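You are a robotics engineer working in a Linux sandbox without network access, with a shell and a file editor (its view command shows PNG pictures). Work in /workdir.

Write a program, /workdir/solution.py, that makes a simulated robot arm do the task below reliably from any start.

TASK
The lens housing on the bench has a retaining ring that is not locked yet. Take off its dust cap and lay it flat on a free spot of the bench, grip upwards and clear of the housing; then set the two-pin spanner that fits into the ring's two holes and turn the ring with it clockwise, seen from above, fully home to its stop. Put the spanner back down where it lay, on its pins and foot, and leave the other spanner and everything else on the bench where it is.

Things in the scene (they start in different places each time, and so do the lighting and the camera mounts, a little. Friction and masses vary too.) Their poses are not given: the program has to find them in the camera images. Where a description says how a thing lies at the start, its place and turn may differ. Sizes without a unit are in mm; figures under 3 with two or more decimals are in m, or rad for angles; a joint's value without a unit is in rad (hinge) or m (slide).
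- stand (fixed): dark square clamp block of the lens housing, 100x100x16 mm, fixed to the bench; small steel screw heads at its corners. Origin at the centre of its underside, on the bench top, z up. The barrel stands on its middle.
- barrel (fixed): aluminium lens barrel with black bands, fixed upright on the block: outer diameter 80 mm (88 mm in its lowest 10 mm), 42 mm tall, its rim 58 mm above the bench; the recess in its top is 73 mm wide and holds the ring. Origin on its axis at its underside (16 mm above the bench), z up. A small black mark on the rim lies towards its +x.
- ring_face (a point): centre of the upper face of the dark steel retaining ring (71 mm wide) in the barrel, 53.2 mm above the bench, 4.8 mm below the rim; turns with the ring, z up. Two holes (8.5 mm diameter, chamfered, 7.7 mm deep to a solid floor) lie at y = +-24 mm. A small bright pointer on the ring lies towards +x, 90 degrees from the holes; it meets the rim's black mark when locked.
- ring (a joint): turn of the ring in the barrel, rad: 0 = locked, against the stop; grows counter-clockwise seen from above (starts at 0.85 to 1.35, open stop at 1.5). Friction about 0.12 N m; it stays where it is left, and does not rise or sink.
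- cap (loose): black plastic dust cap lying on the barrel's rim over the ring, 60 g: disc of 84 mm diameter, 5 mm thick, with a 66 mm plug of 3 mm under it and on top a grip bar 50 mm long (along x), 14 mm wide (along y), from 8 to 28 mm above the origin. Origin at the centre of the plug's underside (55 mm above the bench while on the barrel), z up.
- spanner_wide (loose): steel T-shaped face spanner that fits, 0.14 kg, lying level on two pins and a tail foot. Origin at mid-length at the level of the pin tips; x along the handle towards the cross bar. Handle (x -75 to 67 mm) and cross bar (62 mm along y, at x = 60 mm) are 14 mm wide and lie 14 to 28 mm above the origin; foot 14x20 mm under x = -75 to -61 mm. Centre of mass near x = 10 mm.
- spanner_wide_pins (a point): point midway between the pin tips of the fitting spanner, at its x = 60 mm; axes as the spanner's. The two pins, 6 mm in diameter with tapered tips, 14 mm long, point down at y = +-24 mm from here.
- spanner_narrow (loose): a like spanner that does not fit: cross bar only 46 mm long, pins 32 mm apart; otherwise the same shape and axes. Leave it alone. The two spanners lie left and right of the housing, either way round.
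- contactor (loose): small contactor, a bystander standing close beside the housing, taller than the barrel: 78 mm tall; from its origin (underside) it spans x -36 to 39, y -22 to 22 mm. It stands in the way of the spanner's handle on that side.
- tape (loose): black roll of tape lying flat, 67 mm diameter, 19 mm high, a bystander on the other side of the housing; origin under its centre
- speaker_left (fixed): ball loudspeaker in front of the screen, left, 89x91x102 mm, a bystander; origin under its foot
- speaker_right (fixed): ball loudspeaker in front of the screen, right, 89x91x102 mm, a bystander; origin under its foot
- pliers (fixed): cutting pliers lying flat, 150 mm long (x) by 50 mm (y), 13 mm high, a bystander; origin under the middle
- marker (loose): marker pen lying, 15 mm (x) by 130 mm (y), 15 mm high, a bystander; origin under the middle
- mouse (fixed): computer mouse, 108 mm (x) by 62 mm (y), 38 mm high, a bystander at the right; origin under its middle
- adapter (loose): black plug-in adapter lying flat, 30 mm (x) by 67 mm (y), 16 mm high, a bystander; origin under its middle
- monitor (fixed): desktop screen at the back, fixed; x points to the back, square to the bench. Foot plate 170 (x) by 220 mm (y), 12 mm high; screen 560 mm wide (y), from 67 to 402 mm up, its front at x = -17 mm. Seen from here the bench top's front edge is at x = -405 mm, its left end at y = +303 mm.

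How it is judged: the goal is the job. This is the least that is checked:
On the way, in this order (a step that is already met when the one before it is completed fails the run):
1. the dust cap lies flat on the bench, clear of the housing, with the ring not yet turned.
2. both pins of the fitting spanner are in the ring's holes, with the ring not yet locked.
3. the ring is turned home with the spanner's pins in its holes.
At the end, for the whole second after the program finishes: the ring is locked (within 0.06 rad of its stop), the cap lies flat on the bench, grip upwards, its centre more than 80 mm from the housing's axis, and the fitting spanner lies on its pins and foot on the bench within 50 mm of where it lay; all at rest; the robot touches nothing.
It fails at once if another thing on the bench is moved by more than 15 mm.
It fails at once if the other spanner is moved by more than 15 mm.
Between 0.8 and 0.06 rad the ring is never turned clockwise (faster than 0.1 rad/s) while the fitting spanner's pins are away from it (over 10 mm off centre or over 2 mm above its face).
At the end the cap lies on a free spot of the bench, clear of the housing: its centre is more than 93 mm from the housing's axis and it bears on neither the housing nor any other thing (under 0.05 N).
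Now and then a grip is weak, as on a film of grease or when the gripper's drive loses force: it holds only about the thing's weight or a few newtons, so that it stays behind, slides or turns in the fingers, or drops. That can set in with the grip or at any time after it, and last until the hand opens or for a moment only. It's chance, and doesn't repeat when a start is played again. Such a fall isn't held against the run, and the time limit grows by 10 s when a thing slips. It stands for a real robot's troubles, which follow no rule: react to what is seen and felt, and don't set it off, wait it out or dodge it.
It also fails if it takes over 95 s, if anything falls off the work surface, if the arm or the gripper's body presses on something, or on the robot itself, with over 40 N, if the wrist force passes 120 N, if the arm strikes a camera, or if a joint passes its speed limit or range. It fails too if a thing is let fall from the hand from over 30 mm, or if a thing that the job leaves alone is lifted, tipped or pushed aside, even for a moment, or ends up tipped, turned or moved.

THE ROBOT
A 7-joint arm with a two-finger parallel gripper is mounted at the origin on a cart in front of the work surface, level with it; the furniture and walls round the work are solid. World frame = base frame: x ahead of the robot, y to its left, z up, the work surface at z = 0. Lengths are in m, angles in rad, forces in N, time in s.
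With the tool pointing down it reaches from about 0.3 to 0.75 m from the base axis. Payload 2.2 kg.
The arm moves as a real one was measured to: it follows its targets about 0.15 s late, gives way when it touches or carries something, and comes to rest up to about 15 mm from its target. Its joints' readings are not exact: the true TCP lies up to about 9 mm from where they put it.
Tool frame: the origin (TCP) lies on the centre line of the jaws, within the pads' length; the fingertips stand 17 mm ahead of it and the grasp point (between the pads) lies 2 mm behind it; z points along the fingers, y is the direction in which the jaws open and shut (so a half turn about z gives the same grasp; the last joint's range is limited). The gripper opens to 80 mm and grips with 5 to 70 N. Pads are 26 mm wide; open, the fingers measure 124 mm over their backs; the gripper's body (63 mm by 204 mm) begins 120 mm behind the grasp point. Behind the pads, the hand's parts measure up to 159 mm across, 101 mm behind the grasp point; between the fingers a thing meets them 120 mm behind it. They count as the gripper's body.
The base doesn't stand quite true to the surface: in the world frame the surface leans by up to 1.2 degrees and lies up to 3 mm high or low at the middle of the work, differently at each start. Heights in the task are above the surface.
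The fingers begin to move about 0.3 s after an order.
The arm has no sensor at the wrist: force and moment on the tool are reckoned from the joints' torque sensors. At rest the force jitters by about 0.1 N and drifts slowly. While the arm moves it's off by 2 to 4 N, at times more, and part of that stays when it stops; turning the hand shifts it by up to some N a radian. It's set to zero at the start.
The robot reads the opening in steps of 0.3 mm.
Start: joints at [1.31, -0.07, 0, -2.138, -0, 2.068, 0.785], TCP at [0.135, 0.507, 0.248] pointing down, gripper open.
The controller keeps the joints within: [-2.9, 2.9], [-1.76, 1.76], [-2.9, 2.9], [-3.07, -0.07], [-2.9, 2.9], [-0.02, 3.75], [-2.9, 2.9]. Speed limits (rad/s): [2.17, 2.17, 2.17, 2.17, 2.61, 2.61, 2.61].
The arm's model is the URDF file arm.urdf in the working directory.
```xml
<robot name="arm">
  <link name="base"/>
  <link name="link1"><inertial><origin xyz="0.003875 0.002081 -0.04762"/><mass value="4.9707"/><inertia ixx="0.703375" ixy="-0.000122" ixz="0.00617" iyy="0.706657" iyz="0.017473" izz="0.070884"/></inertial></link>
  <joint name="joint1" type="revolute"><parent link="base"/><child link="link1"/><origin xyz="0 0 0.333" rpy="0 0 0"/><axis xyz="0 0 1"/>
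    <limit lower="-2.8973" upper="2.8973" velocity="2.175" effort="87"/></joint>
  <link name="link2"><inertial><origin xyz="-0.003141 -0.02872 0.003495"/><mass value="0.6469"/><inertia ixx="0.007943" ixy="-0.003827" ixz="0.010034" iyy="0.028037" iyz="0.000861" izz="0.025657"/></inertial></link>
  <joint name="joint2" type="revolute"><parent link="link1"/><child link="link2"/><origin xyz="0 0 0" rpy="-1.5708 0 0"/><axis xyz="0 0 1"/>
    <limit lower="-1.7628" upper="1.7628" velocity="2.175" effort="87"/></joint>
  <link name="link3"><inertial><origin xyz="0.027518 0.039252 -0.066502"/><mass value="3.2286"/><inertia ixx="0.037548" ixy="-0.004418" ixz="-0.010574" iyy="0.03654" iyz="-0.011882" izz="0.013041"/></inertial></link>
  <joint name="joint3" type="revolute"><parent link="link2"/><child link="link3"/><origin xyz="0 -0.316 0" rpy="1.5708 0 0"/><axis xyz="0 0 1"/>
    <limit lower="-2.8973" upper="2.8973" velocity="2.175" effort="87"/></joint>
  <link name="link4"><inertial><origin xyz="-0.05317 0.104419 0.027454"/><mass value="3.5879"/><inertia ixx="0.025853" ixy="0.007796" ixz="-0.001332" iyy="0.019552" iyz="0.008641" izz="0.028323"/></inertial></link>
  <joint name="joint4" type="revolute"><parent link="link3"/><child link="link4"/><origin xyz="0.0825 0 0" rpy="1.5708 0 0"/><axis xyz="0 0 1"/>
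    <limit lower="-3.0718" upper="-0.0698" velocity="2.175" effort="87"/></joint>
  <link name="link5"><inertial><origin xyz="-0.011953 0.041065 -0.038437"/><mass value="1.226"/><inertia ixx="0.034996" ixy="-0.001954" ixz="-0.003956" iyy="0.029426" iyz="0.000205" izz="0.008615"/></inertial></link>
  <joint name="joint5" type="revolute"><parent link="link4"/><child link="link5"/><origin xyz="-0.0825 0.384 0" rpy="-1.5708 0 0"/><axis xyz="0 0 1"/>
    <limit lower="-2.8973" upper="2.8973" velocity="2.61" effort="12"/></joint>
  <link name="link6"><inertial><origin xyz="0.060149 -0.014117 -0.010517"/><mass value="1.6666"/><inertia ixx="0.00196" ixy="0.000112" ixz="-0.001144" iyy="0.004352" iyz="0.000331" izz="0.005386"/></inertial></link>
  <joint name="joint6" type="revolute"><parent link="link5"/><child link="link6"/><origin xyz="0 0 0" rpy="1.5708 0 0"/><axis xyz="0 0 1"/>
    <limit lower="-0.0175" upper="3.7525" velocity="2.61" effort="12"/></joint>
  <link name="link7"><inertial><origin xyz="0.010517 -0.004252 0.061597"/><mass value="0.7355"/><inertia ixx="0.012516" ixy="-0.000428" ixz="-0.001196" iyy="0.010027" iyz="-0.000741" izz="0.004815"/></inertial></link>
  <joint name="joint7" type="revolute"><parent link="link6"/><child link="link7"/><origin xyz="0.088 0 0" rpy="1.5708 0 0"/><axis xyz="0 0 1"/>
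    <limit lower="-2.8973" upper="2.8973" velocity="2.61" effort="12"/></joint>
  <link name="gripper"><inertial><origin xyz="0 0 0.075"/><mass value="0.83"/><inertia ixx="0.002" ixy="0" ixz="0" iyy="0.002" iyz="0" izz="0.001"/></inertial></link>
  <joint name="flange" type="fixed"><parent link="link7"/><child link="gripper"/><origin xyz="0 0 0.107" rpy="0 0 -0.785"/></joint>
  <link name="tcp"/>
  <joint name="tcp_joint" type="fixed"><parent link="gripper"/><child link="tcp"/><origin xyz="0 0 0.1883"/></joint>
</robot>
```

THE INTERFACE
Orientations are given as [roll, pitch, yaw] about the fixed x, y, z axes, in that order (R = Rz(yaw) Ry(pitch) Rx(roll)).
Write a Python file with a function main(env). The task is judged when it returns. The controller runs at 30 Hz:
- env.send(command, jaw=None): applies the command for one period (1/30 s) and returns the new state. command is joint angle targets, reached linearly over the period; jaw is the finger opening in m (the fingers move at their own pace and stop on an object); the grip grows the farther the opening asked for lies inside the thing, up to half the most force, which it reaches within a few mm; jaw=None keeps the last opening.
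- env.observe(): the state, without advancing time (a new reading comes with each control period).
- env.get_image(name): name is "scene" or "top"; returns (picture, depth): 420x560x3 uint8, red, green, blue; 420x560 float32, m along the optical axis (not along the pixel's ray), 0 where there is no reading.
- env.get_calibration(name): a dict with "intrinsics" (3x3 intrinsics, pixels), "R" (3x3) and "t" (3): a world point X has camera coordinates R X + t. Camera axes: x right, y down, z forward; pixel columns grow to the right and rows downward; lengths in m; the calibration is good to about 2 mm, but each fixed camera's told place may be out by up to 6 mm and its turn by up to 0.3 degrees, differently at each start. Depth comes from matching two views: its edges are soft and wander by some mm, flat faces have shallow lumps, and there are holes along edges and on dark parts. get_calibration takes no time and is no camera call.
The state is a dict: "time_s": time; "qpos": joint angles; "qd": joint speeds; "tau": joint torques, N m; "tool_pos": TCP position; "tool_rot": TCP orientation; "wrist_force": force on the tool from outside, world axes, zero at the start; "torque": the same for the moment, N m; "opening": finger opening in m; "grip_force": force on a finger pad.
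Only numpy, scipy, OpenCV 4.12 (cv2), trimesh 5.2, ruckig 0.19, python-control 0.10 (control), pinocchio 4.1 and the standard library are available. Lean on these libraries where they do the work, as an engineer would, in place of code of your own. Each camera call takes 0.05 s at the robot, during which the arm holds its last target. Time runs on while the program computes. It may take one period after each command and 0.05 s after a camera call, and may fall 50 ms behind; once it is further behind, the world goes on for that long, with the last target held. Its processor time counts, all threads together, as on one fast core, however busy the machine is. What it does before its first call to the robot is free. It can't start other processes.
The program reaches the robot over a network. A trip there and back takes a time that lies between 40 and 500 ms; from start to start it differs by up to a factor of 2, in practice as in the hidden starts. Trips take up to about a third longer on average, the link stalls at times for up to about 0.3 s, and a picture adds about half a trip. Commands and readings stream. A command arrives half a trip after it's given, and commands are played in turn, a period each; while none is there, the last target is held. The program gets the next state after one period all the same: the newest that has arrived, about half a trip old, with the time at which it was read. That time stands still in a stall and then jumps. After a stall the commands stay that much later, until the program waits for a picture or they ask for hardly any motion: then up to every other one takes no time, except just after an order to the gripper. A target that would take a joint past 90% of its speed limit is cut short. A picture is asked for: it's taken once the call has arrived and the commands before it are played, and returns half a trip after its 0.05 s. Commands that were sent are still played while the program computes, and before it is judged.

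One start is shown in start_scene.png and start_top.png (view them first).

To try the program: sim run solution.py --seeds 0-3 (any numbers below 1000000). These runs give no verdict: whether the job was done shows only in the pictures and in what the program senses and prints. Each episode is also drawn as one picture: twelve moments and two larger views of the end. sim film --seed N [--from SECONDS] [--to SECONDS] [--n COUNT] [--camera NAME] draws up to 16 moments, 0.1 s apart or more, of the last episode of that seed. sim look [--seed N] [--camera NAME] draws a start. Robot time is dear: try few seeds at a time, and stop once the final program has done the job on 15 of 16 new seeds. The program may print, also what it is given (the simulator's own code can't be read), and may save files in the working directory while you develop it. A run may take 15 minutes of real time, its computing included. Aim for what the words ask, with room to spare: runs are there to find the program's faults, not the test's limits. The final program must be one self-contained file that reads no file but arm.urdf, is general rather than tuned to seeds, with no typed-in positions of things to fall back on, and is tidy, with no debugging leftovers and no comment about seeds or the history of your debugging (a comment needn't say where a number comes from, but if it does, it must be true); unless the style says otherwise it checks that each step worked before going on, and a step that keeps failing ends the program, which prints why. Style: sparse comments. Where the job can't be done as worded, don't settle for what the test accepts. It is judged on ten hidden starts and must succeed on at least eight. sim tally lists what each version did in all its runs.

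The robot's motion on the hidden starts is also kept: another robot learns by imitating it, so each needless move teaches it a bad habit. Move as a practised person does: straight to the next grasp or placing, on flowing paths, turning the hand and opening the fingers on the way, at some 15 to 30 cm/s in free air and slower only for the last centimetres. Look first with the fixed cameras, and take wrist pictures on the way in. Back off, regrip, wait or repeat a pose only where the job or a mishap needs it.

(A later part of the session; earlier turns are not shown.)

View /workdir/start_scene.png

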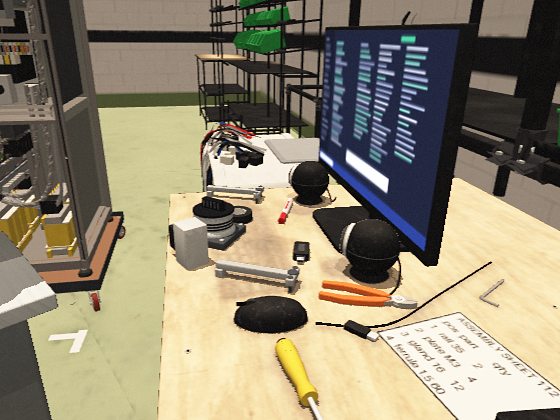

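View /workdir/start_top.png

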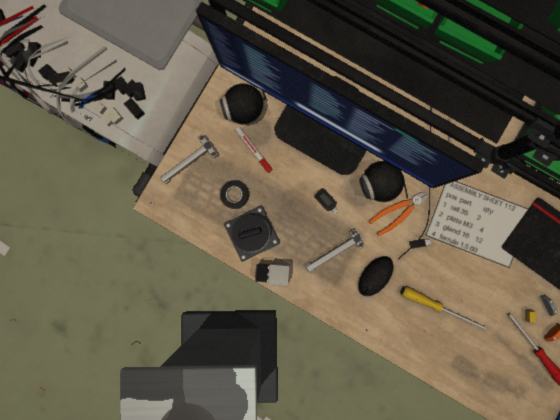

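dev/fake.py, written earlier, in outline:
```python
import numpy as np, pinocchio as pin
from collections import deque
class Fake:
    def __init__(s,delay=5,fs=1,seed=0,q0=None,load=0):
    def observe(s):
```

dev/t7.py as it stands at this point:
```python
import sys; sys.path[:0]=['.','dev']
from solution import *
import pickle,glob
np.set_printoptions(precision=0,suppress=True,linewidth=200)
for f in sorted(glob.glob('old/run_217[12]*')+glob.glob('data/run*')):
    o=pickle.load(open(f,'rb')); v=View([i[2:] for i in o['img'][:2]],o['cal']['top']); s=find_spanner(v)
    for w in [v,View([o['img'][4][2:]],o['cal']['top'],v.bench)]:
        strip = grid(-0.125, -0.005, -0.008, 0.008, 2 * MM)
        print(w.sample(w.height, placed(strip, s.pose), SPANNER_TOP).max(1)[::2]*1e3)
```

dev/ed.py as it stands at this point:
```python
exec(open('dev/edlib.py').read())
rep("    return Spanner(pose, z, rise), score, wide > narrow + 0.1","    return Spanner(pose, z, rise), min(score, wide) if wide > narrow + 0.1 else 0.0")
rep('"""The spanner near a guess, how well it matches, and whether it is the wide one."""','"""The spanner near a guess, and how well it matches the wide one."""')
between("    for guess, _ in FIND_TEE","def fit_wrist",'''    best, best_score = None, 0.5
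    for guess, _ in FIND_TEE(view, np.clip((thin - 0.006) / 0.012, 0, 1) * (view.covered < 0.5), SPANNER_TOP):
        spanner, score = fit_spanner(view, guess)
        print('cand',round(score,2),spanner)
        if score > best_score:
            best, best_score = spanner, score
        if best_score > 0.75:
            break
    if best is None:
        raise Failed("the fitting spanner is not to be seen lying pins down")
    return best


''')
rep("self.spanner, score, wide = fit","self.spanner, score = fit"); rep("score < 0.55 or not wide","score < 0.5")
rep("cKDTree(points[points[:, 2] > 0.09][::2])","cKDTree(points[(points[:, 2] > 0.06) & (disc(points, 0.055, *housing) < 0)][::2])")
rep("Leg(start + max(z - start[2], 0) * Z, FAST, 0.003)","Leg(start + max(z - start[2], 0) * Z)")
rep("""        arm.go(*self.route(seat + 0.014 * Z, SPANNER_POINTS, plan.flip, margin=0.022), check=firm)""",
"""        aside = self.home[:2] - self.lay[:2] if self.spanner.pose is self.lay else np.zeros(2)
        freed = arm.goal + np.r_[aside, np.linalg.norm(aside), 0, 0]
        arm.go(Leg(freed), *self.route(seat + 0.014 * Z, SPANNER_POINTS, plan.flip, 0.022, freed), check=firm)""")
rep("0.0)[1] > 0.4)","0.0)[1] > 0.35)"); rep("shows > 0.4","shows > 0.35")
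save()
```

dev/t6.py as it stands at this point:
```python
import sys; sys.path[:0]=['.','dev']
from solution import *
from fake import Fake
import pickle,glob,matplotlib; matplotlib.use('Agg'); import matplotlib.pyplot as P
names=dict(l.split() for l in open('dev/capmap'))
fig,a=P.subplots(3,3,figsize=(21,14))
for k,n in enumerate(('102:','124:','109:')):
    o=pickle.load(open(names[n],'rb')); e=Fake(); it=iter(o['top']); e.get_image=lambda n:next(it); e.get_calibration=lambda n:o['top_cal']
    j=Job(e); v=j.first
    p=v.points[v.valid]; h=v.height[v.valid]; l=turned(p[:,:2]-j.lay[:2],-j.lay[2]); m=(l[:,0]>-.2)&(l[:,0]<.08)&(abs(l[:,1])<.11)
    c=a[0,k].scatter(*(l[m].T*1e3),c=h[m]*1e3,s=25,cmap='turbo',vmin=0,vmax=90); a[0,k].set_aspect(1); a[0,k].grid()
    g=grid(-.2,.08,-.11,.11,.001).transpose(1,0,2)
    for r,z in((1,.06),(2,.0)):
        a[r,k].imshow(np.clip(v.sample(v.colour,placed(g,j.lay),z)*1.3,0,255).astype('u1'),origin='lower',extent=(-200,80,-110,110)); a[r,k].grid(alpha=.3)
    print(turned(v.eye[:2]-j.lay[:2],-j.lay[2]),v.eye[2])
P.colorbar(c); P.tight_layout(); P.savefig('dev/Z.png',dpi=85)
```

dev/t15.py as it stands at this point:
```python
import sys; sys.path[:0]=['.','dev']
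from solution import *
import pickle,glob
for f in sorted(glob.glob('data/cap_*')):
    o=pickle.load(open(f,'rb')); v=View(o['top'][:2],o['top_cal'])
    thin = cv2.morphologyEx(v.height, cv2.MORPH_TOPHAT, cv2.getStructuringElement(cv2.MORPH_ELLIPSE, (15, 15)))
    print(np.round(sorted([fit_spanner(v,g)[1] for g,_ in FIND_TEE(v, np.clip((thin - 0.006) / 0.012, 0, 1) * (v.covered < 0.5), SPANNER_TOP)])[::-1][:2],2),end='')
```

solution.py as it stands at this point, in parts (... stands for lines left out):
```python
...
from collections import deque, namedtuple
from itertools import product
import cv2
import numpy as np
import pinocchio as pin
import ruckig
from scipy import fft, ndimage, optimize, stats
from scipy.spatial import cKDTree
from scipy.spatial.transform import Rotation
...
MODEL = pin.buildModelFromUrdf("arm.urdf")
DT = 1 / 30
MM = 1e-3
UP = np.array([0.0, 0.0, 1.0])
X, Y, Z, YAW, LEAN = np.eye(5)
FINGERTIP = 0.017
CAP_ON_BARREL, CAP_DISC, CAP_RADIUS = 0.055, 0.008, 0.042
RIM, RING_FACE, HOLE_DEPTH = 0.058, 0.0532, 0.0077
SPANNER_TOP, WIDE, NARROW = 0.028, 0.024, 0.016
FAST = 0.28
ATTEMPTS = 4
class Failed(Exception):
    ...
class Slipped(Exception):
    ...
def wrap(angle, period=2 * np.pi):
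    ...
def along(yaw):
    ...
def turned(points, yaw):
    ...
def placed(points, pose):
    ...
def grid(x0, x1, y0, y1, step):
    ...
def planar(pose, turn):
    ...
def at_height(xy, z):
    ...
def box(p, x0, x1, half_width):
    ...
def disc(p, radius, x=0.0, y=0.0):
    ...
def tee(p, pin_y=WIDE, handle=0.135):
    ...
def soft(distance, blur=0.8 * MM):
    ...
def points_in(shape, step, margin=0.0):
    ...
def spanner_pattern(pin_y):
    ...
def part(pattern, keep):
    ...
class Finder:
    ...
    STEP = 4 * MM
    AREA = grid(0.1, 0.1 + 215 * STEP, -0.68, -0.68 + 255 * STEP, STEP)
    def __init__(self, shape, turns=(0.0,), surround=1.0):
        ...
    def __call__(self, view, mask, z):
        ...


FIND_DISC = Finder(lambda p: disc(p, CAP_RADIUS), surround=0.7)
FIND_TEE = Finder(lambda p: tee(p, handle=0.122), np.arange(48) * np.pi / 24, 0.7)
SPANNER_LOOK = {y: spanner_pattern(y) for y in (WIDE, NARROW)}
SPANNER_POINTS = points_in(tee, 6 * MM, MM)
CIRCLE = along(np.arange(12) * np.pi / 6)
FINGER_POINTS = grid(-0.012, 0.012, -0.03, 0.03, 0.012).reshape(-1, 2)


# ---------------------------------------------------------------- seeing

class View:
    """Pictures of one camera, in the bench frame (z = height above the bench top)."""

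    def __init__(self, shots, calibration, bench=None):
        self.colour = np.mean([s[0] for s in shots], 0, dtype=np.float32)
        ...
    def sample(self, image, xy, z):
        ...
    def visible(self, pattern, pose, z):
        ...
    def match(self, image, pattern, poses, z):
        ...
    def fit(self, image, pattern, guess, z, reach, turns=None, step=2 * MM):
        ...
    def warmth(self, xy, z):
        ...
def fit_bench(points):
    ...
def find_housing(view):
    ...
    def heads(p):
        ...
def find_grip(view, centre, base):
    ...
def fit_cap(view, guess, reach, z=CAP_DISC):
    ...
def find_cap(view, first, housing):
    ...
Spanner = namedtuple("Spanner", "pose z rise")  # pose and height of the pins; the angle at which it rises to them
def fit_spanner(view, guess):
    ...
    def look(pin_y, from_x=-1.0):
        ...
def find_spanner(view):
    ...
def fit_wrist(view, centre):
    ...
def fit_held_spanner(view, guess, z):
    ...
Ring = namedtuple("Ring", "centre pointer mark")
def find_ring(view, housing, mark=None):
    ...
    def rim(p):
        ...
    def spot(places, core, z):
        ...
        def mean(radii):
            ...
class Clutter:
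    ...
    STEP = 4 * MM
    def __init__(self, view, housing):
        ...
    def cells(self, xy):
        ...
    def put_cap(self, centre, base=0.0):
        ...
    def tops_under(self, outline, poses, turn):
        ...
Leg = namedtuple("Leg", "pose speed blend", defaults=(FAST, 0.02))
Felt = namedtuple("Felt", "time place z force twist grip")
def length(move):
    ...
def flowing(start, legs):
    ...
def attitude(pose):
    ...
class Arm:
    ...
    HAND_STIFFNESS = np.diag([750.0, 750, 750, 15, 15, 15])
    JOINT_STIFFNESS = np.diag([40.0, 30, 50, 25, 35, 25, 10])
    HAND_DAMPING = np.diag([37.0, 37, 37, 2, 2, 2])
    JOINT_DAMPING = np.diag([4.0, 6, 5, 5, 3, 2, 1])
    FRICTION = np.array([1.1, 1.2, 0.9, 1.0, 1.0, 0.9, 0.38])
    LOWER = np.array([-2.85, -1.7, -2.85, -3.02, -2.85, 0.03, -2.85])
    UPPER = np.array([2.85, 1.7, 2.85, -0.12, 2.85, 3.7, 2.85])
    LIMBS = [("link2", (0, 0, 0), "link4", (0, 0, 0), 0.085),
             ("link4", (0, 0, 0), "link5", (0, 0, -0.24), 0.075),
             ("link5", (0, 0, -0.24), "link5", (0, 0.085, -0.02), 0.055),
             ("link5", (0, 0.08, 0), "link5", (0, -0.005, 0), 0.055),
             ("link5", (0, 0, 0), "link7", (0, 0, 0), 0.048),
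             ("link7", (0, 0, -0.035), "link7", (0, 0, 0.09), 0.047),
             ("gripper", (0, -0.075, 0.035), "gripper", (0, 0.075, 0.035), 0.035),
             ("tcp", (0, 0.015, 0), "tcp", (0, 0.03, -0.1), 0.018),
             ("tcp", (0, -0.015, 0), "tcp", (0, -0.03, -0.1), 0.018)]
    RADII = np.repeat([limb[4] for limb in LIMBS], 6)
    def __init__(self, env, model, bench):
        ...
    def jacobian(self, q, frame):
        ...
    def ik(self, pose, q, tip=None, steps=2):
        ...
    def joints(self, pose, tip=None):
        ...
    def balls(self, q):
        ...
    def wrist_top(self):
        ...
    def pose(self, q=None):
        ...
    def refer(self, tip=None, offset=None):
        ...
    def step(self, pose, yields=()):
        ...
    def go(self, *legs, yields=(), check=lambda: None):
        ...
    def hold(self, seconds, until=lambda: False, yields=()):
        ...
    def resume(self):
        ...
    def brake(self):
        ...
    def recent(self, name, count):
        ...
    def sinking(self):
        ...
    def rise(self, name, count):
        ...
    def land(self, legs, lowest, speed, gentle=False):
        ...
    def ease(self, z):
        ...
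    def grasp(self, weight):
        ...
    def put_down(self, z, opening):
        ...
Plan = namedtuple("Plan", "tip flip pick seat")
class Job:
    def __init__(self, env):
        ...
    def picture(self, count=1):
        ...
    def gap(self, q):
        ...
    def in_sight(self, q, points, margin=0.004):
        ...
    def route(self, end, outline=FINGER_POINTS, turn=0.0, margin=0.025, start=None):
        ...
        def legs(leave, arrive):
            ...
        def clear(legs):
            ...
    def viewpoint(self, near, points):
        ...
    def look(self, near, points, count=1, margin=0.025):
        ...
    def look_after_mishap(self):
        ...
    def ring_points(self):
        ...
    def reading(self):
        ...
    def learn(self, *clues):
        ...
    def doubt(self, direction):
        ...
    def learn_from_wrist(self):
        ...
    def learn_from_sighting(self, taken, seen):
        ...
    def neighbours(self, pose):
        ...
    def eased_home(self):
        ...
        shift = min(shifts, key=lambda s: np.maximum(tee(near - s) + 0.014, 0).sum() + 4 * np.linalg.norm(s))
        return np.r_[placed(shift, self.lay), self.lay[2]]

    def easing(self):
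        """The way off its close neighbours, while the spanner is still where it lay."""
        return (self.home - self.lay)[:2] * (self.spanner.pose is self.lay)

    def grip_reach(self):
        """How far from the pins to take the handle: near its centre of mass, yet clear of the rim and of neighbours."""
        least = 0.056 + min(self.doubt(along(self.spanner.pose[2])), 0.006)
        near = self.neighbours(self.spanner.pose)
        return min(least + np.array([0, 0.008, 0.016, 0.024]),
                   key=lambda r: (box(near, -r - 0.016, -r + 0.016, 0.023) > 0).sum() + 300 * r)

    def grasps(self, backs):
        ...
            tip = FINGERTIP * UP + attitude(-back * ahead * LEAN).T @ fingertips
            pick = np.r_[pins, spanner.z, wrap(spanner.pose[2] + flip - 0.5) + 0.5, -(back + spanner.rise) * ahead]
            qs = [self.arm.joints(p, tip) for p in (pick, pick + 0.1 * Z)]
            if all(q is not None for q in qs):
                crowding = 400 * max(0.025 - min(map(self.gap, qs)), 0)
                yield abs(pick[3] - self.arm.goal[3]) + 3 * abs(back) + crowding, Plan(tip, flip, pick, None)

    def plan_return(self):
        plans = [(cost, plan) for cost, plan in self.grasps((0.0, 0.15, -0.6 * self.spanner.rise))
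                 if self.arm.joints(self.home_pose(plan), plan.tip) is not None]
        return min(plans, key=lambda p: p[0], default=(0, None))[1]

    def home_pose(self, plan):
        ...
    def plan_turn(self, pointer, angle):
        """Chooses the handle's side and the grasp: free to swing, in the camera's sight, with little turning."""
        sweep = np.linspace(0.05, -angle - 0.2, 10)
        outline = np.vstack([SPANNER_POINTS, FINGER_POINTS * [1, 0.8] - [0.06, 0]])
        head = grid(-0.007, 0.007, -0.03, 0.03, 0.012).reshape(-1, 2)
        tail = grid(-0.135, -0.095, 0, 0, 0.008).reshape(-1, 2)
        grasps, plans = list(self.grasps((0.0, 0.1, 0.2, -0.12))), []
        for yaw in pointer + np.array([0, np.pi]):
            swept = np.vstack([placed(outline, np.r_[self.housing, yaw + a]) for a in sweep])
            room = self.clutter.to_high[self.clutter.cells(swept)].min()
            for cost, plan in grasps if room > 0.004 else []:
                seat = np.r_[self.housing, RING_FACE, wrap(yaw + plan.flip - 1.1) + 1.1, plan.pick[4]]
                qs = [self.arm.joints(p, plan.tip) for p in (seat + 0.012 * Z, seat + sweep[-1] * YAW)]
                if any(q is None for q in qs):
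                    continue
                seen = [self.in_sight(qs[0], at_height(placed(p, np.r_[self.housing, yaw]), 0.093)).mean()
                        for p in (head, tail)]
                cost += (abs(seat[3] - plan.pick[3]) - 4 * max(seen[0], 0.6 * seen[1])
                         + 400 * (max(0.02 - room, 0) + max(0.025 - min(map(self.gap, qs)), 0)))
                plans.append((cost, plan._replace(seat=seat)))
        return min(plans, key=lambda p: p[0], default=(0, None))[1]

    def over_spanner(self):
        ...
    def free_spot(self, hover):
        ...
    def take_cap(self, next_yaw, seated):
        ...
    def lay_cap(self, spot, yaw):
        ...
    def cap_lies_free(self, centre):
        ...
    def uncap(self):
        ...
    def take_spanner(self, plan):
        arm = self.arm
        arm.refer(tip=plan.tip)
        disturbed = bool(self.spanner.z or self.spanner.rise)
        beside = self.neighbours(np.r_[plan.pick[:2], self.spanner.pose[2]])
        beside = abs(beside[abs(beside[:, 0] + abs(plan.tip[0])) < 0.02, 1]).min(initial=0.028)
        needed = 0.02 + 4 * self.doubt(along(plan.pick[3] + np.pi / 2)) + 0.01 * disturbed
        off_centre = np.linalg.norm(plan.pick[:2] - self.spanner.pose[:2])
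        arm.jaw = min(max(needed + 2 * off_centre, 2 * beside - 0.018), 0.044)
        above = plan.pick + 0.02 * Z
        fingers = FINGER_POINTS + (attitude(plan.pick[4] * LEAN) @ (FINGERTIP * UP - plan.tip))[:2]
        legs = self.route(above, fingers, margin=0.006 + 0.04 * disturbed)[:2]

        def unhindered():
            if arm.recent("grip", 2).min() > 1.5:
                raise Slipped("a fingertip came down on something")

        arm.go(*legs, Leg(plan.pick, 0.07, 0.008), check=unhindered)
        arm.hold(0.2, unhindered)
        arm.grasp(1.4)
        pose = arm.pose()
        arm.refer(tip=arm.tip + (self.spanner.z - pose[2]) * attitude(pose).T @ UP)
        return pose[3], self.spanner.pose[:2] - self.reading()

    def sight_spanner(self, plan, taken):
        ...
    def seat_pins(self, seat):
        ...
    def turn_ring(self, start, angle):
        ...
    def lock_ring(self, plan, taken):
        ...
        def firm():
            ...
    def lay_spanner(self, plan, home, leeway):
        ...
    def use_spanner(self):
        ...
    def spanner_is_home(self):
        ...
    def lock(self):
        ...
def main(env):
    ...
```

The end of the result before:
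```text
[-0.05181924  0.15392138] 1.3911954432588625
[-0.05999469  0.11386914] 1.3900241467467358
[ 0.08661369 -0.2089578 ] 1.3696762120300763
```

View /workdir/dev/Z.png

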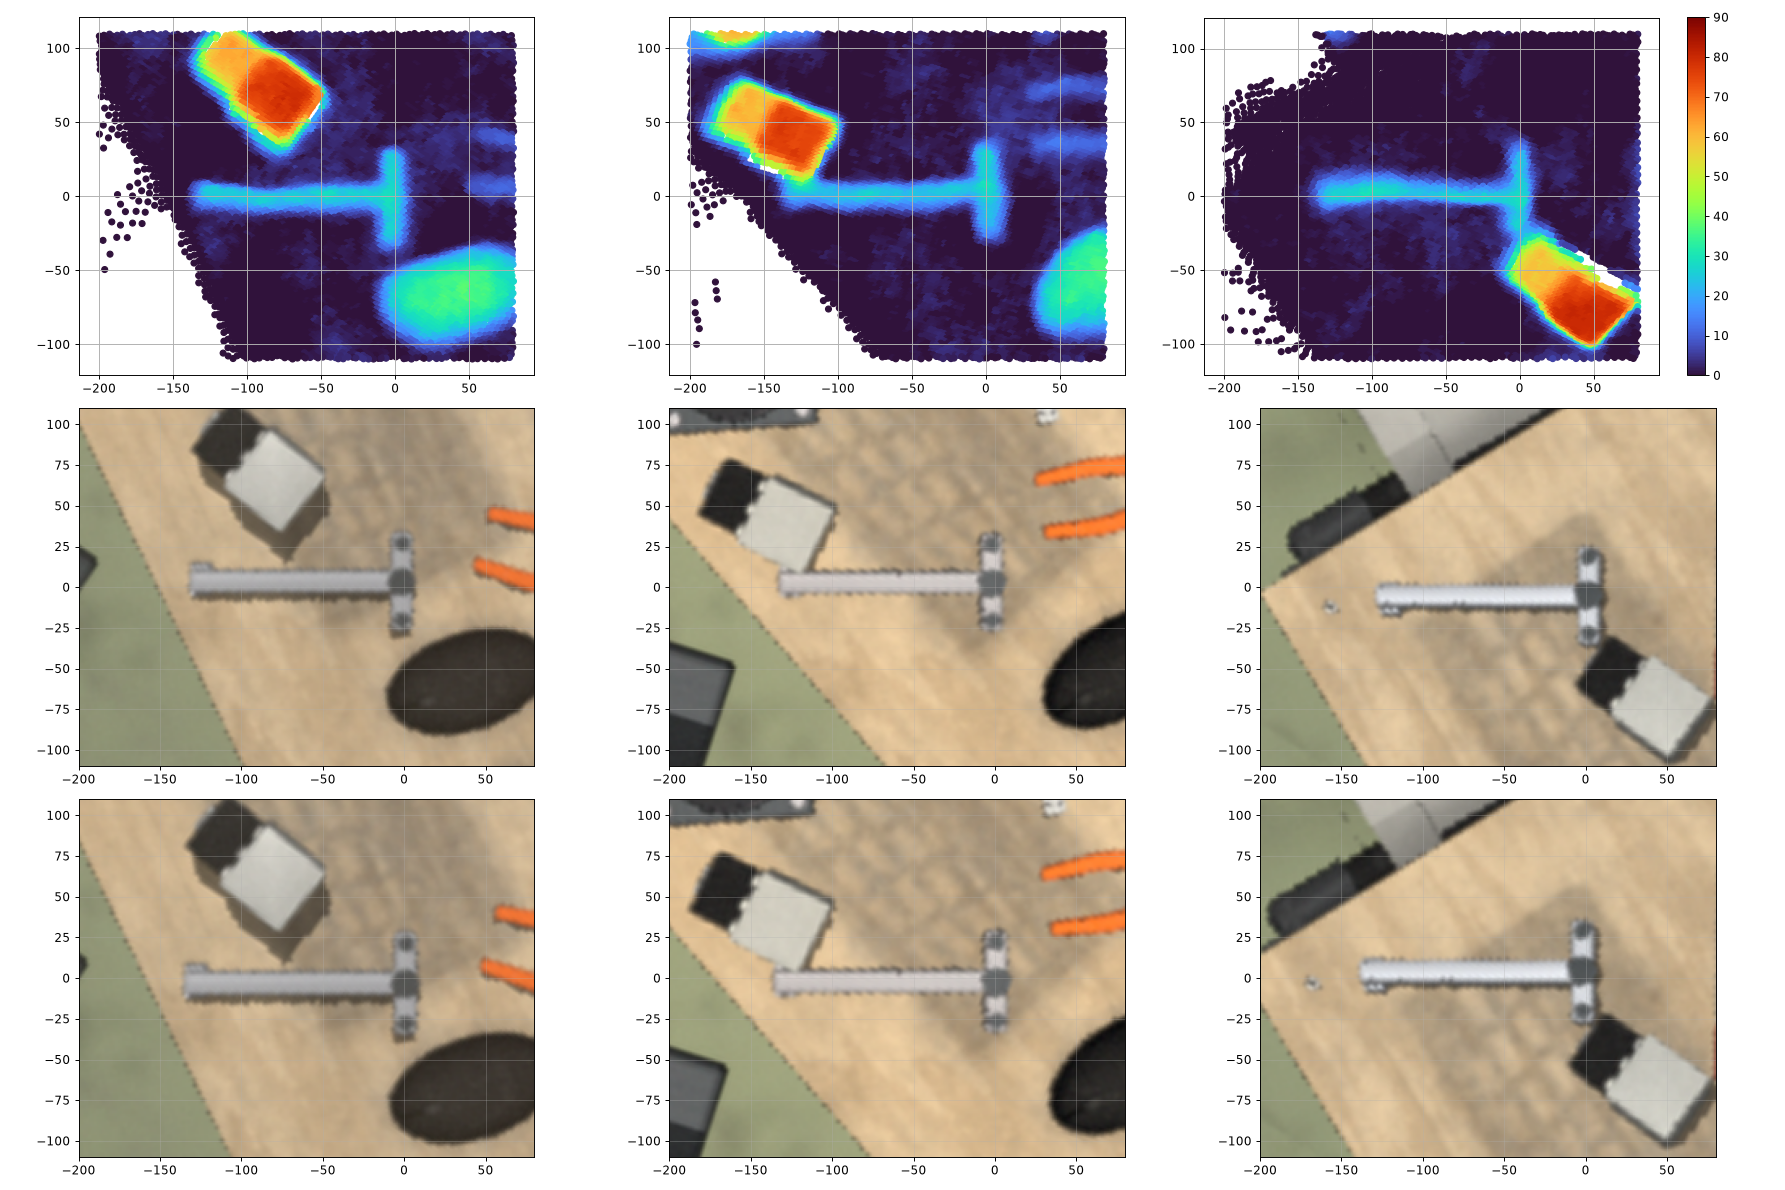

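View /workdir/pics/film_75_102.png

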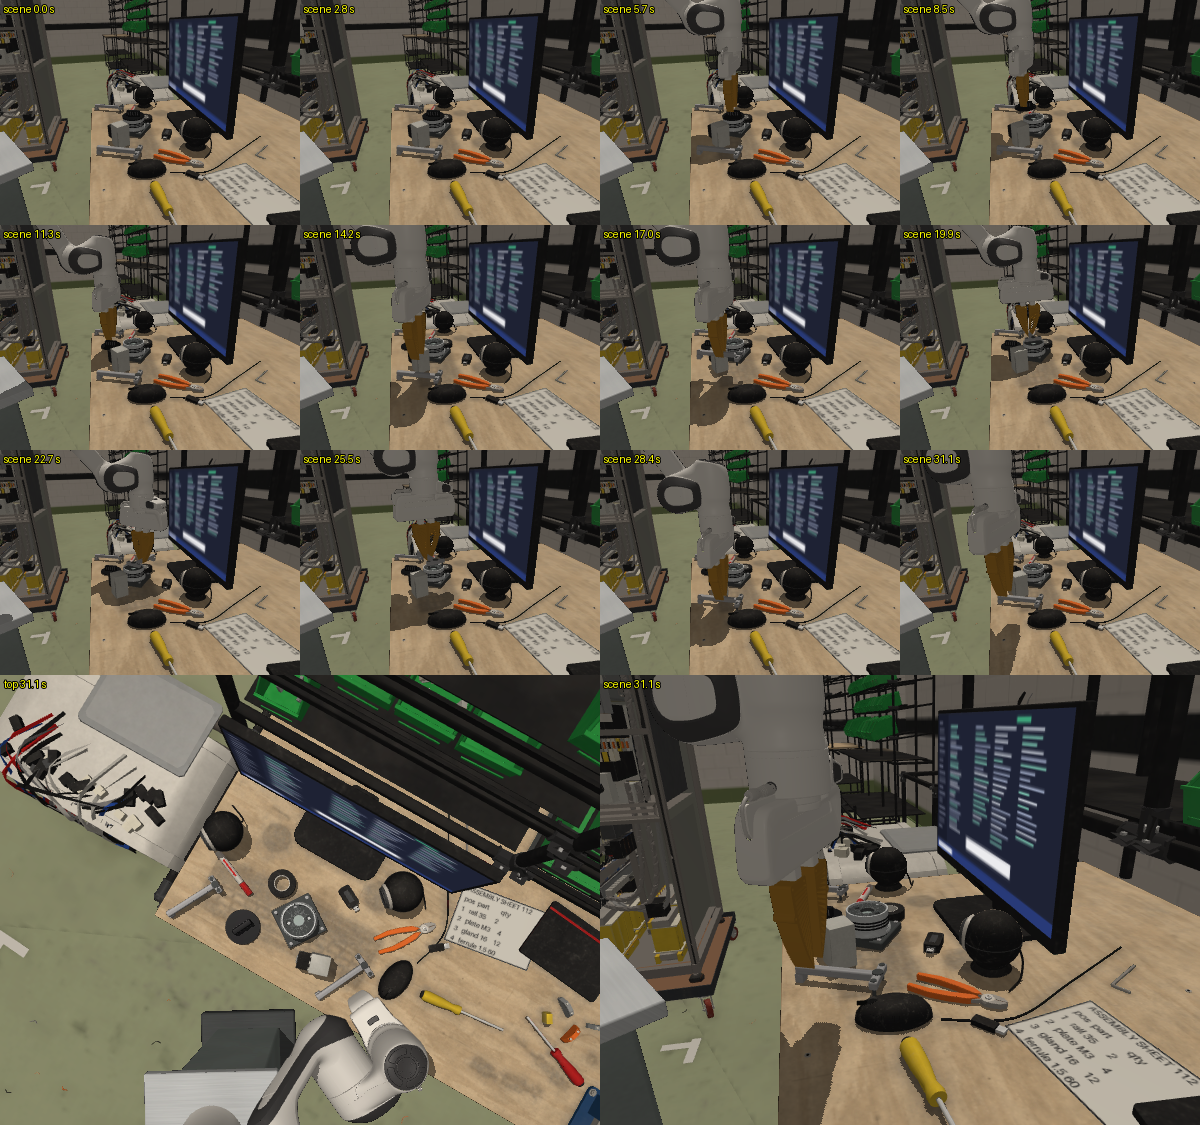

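```bash
cd /workdir && cat > dev/e31.py <<'E'
exec(open('dev/edlib.py').read())
rep('''FINGER_POINTS = grid(-0.012, 0.012, -0.03, 0.03, 0.012).reshape(-1, 2)
''','''FINGER_POINTS = grid(-0.012, 0.012, -0.03, 0.03, 0.012).reshape(-1, 2)
FINGER_BACKS = np.array([[x, side * (0.019 + 0.3 * up), FINGERTIP - up]  # in the tool frame, 30 mm open
                         for x, side, up in product((-0.014, 0, 0.014), (-1, 1), (0.0, 0.022, 0.044, 0.066))])
''')
between('    def grip_reach(self):','    def plan_return(self):','''    def grip_reaches(self):
        """How far from the pins the handle may be taken, clear of the rim; each with a cost that grows
        away from the centre of mass and with what lies under the fingers."""
        if self.spanner.z or self.spanner.rise:
            return [(0.066, 0.0)]
        least = 0.056 + min(self.doubt(along(self.spanner.pose[2])), 0.006)
        near = self.neighbours(self.spanner.pose)
        return [(r, 1.5 * (box(near, -r - 0.016, -r + 0.016, 0.023) > 0).sum() + 90 * (r - least))
                for r in least + np.arange(0, 0.041, 0.008)]

    def finger_room(self, pick, tip):
        """Distance from the fingers, which thicken upwards, to the high things beside them."""
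        backs = pick[:3] + (FINGER_BACKS - tip) @ attitude(pick).T
        return self.clutter.to_high[self.clutter.cells(backs[:, :2])].min()

    def grasps(self, backs):
        """Ways to hold the spanner, the hand leaning back towards its tail by one of the given angles."""
        spanner, reaches = self.spanner, self.grip_reaches()
        across = along(spanner.pose[2] + np.pi / 2)
        pins = spanner.pose[:2] + np.clip(across @ self.easing(), -0.005, 0.005) * across  # the jaws push it clear
        for flip, back in product((0, np.pi), backs):
            ahead = np.cos(flip)
            pick = np.r_[pins, spanner.z, wrap(spanner.pose[2] + flip - 0.5) + 0.5, -(back + spanner.rise) * ahead]
            tips = []
            for reach, cost in reaches:
                to_pins = np.array([reach * ahead, 0, -0.014 + 0.013 * min(back, 0)])
                tip = FINGERTIP * UP + attitude(-back * ahead * LEAN).T @ to_pins
                tips.append((cost + 600 * max(0.015 - self.finger_room(pick, tip), 0), tip))
            cost, tip = min(tips, key=lambda t: t[0])
            qs = [self.arm.joints(p, tip) for p in (pick, pick + 0.1 * Z)]
            if all(q is not None for q in qs):
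                cost += 400 * max(0.025 - min(map(self.gap, qs)), 0)
                yield cost + abs(pick[3] - self.arm.goal[3]) + 3 * abs(back), Plan(tip, flip, pick, None)

''')
rep("self.grasps((0.0, 0.1, 0.2, -0.12))","self.grasps((0.0, 0.1, 0.2, 0.32, -0.12, -0.28))")
rep("self.grasps((0.0, 0.15, -0.6 * self.spanner.rise))","self.grasps((0.0, 0.15, 0.3, -0.28, -0.6 * self.spanner.rise))")
rep('''        arm.jaw = min(max(needed + 2 * off_centre, 2 * beside - 0.018), 0.044)
''','''        allowed = min(2 * beside - 0.018, 2 * self.finger_room(plan.pick, plan.tip) - 0.004)
        arm.jaw = min(max(needed + 2 * off_centre, allowed), 0.044)
''')
save()
E
python3 dev/e31.py
cat > dev/t7.py <<'E'
import sys; sys.path[:0]=['.','dev']
from solution import *
from fake import Fake
import pickle,glob,time
names=dict(l.split()[::-1] for l in open('dev/capmap'))
def one(f):
    o=pickle.load(open(f,'rb')); e=Fake(); it=iter(o['top']); e.get_image=lambda n:next(it); e.get_calibration=lambda n:o['top_cal']
    j=Job(e); v=j.first; a=j.arm; g0=a.goal.copy()
    j.clues+=[(x,0.,.0022) for x in np.eye(2)]
    thin = cv2.morphologyEx(v.height, cv2.MORPH_TOPHAT, cv2.getStructuringElement(cv2.MORPH_ELLIPSE, (15, 15)))
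    C=[fit_spanner(v,g)[0] for g,_ in FIND_TEE(v, np.clip((thin - 0.006) / 0.012, 0, 1) * (v.covered < 0.5), SPANNER_TOP)[:5]]
    other=max(C,key=lambda c:v.match(v.detail,SPANNER_LOOK[NARROW],c.pose,.028)[0]-(np.linalg.norm(c.pose[:2]-j.lay[:2])<.05))
    txt=names.get(f,'-   '); ims=[]
    for sp in (j.spanner,other):
        j.spanner=sp; j.lay=sp.pose; j.home=j.eased_home(); a.goal=g0; a.goal=j.over_spanner()
        around = np.arange(0, 2 * np.pi, 0.1); bl=around[np.argmin(j.clutter.to_high[j.clutter.cells(j.housing + 0.075 * along(around))])]
        t=time.process_time(); p=j.plan_turn(bl+.7,1.2); t=time.process_time()-t
        ft=p.pick[:3]+attitude(p.pick)@(FINGERTIP*UP-p.tip); l=turned(ft[:2]-sp.pose[:2],-sp.pose[2])
        room=j.finger_room(p.pick,p.tip)
        txt+=' | reach %3.0f bias %2.0f back %5.2f room %3.0f gap %3.0f t %.3f'%(-l[0]*1e3,l[1]*1e3,-p.pick[4]*np.cos(p.flip),room*1e3,j.gap(a.joints(p.pick,p.tip))*1e3,t)
        g=grid(-.18,.05,-.08,.08,.0008).transpose(1,0,2)[::-1]
        im=np.ascontiguousarray(np.clip(v.sample(v.colour,placed(g,j.lay),.05)[...,::-1]*1.3,0,255).astype('u1'))
        for b in turned((p.pick[:3] + (FINGER_BACKS - p.tip) @ attitude(p.pick).T)[:,:2]-sp.pose[:2],-sp.pose[2]): cv2.circle(im,(int((b[0]+.18)/.0008),int((.08-b[1])/.0008)),2,(0,0,255),-1)
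        cv2.putText(im,names.get(f,'')+'%.0f'%(room*1e3),(5,15),0,.5,(255,255,255),1)
        ims.append((min(room,.03)-l[0]*-.3,im))
    return txt,ims
from multiprocessing import Pool
with Pool(4) as p: R=p.map(one,sorted(glob.glob('data/cap_*')))
for r in R: print(r[0])
I=[i[1] for i in sorted([i for r in R for i in r[1]],key=lambda i:i[0])]
cv2.imwrite('dev/Z.png',np.vstack([np.hstack(I[k:k+6]) for k in range(0,24,6)]))
E
python3 dev/t7.py
```

View /workdir/dev/Z.png

```text
-    | reach  58 bias  0 back  0.00 room  70 gap  74 t 0.056 | reach  58 bias  0 back  0.00 room 120 gap inf t 0.058
-    | reach  82 bias -2 back  0.10 room 110 gap 111 t 0.070 | reach  58 bias  4 back  0.10 room 104 gap 103 t 0.054
-    | reach  58 bias  5 back  0.00 room 104 gap 110 t 0.067 | reach  58 bias  0 back  0.00 room  82 gap  89 t 0.075
-    | reach  58 bias  5 back  0.00 room 107 gap 113 t 0.082 | reach  58 bias -0 back  0.00 room  88 gap  91 t 0.061
-    | reach  58 bias  0 back  0.00 room 165 gap inf t 0.043 | reach  58 bias  0 back  0.00 room  80 gap  88 t 0.076
-    | reach  58 bias -0 back  0.10 room  84 gap  92 t 0.110 | reach  58 bias -0 back  0.10 room 190 gap inf t 0.057
102: | reach  58 bias  0 back -0.28 room  12 gap  19 t 0.059 | reach  58 bias -0 back  0.20 room  93 gap 101 t 0.051
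101: | reach  58 bias  2 back  0.00 room  67 gap  69 t 0.176 | reach  58 bias  0 back  0.00 room 125 gap inf t 0.052
103: | reach  58 bias -0 back  0.00 room 109 gap inf t 0.053 | reach  58 bias -0 back  0.00 room  77 gap  81 t 0.051
100: | reach  58 bias -0 back  0.00 room 133 gap inf t 0.034 | reach  58 bias -0 back  0.00 room  81 gap  85 t 0.040
104: | reach  58 bias  0 back  0.10 room  92 gap 111 t 0.032 | reach  58 bias -0 back  0.10 room 108 gap 110 t 0.045
105: | reach  58 bias -0 back  0.00 room  79 gap  81 t 0.071 | reach  58 bias  0 back  0.00 room 105 gap 106 t 0.067
107: | reach  58 bias -0 back  0.10 room 102 gap 105 t 0.050 | reach  58 bias  2 back  0.10 room  22 gap  35 t 0.049
106: | reach  58 bias -0 back  0.10 room  64 gap  84 t 0.039 | reach  58 bias -0 back  0.10 room 128 gap 132 t 0.045
108: | reach  58 bias -0 back  0.10 room  93 gap  98 t 0.080 | reach  58 bias  5 back  0.10 room  84 gap  89 t 0.050
109: | reach  58 bias  5 back  0.10 room  49 gap  73 t 0.058 | reach  58 bias -0 back  0.10 room 110 gap 113 t 0.051
110: | reach  58 bias -0 back  0.10 room  71 gap  80 t 0.043 | reach  58 bias  0 back  0.10 room 165 gap inf t 0.061
111: | reach  58 bias -0 back  0.10 room  63 gap  84 t 0.085 | reach  58 bias  5 back  0.10 room 162 gap inf t 0.059
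112: | reach  58 bias  2 back  0.10 room  56 gap  65 t 0.075 | reach  58 bias  0 back  0.10 room 122 gap 125 t 0.046
113: | reach  58 bias -4 back  0.10 room  52 gap  54 t 0.091 | reach  58 bias -2 back  0.10 room 120 gap inf t 0.057
114: | reach  58 bias  0 back  0.00 room 140 gap inf t 0.050 | reach  58 bias -0 back  0.00 room 200 gap inf t 0.040
115: | reach  58 bias -0 back  0.10 room  91 gap  91 t 0.061 | reach  58 bias -4 back  0.10 room  71 gap  75 t 0.047
116: | reach  58 bias -0 back  0.10 room 129 gap 131 t 0.086 | reach  58 bias -0 back  0.10 room  20 gap  35 t 0.052
117: | reach  58 bias  0 back  0.10 room 105 gap 107 t 0.055 | reach  58 bias  0 back  0.10 room  71 gap  83 t 0.039
118: | reach  58 bias  0 back  0.00 room 114 gap 106 t 0.065 | reach  58 bias -0 back  0.00 room  84 gap  84 t 0.075
119: | reach  58 bias -0 back  0.00 room 116 gap inf t 0.054 | reach  58 bias  0 back  0.00 room  80 gap  79 t 0.075
120: | reach  58 bias -0 back  0.10 room  91 gap 102 t 0.065 | reach  58 bias -0 back  0.10 room 107 gap 112 t 0.064
121: | reach  58 bias -0 back  0.10 room 147 gap inf t 0.041 | reach  58 bias  0 back  0.10 room 159 gap inf t 0.052
122: | reach  58 bias  0 back  0.10 room 113 gap inf t 0.062 | reach  58 bias -5 back  0.10 room  45 gap  49 t 0.073
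123: | reach  58 bias  0 back  0.10 room 119 gap 122 t 0.089 | reach  58 bias -0 back  0.10 room 100 gap 109 t 0.044
124: | reach  58 bias -5 back  0.00 room  32 gap  36 t 0.046 | reach  58 bias  0 back  0.00 room 127 gap 131 t 0.037
125: | reach  58 bias -0 back  0.00 room  56 gap  63 t 0.081 | reach  58 bias -0 back  0.00 room 142 gap inf t 0.089
126: | reach  58 bias  5 back  0.10 room  40 gap  55 t 0.157 | reach  58 bias  5 back  0.10 room 137 gap inf t 0.059
127: | reach  58 bias -0 back  0.10 room  99 gap 105 t 0.051 | reach  58 bias -0 back  0.10 room  98 gap 100 t 0.056
128: | reach  58 bias  0 back  0.00 room  20 gap  25 t 0.072 | reach  58 bias -0 back  0.00 room 125 gap inf t 0.055
129: | reach  90 bias -2 back  0.00 room  88 gap  89 t 0.054 | reach  58 bias -0 back  0.00 room 113 gap 119 t 0.046
```

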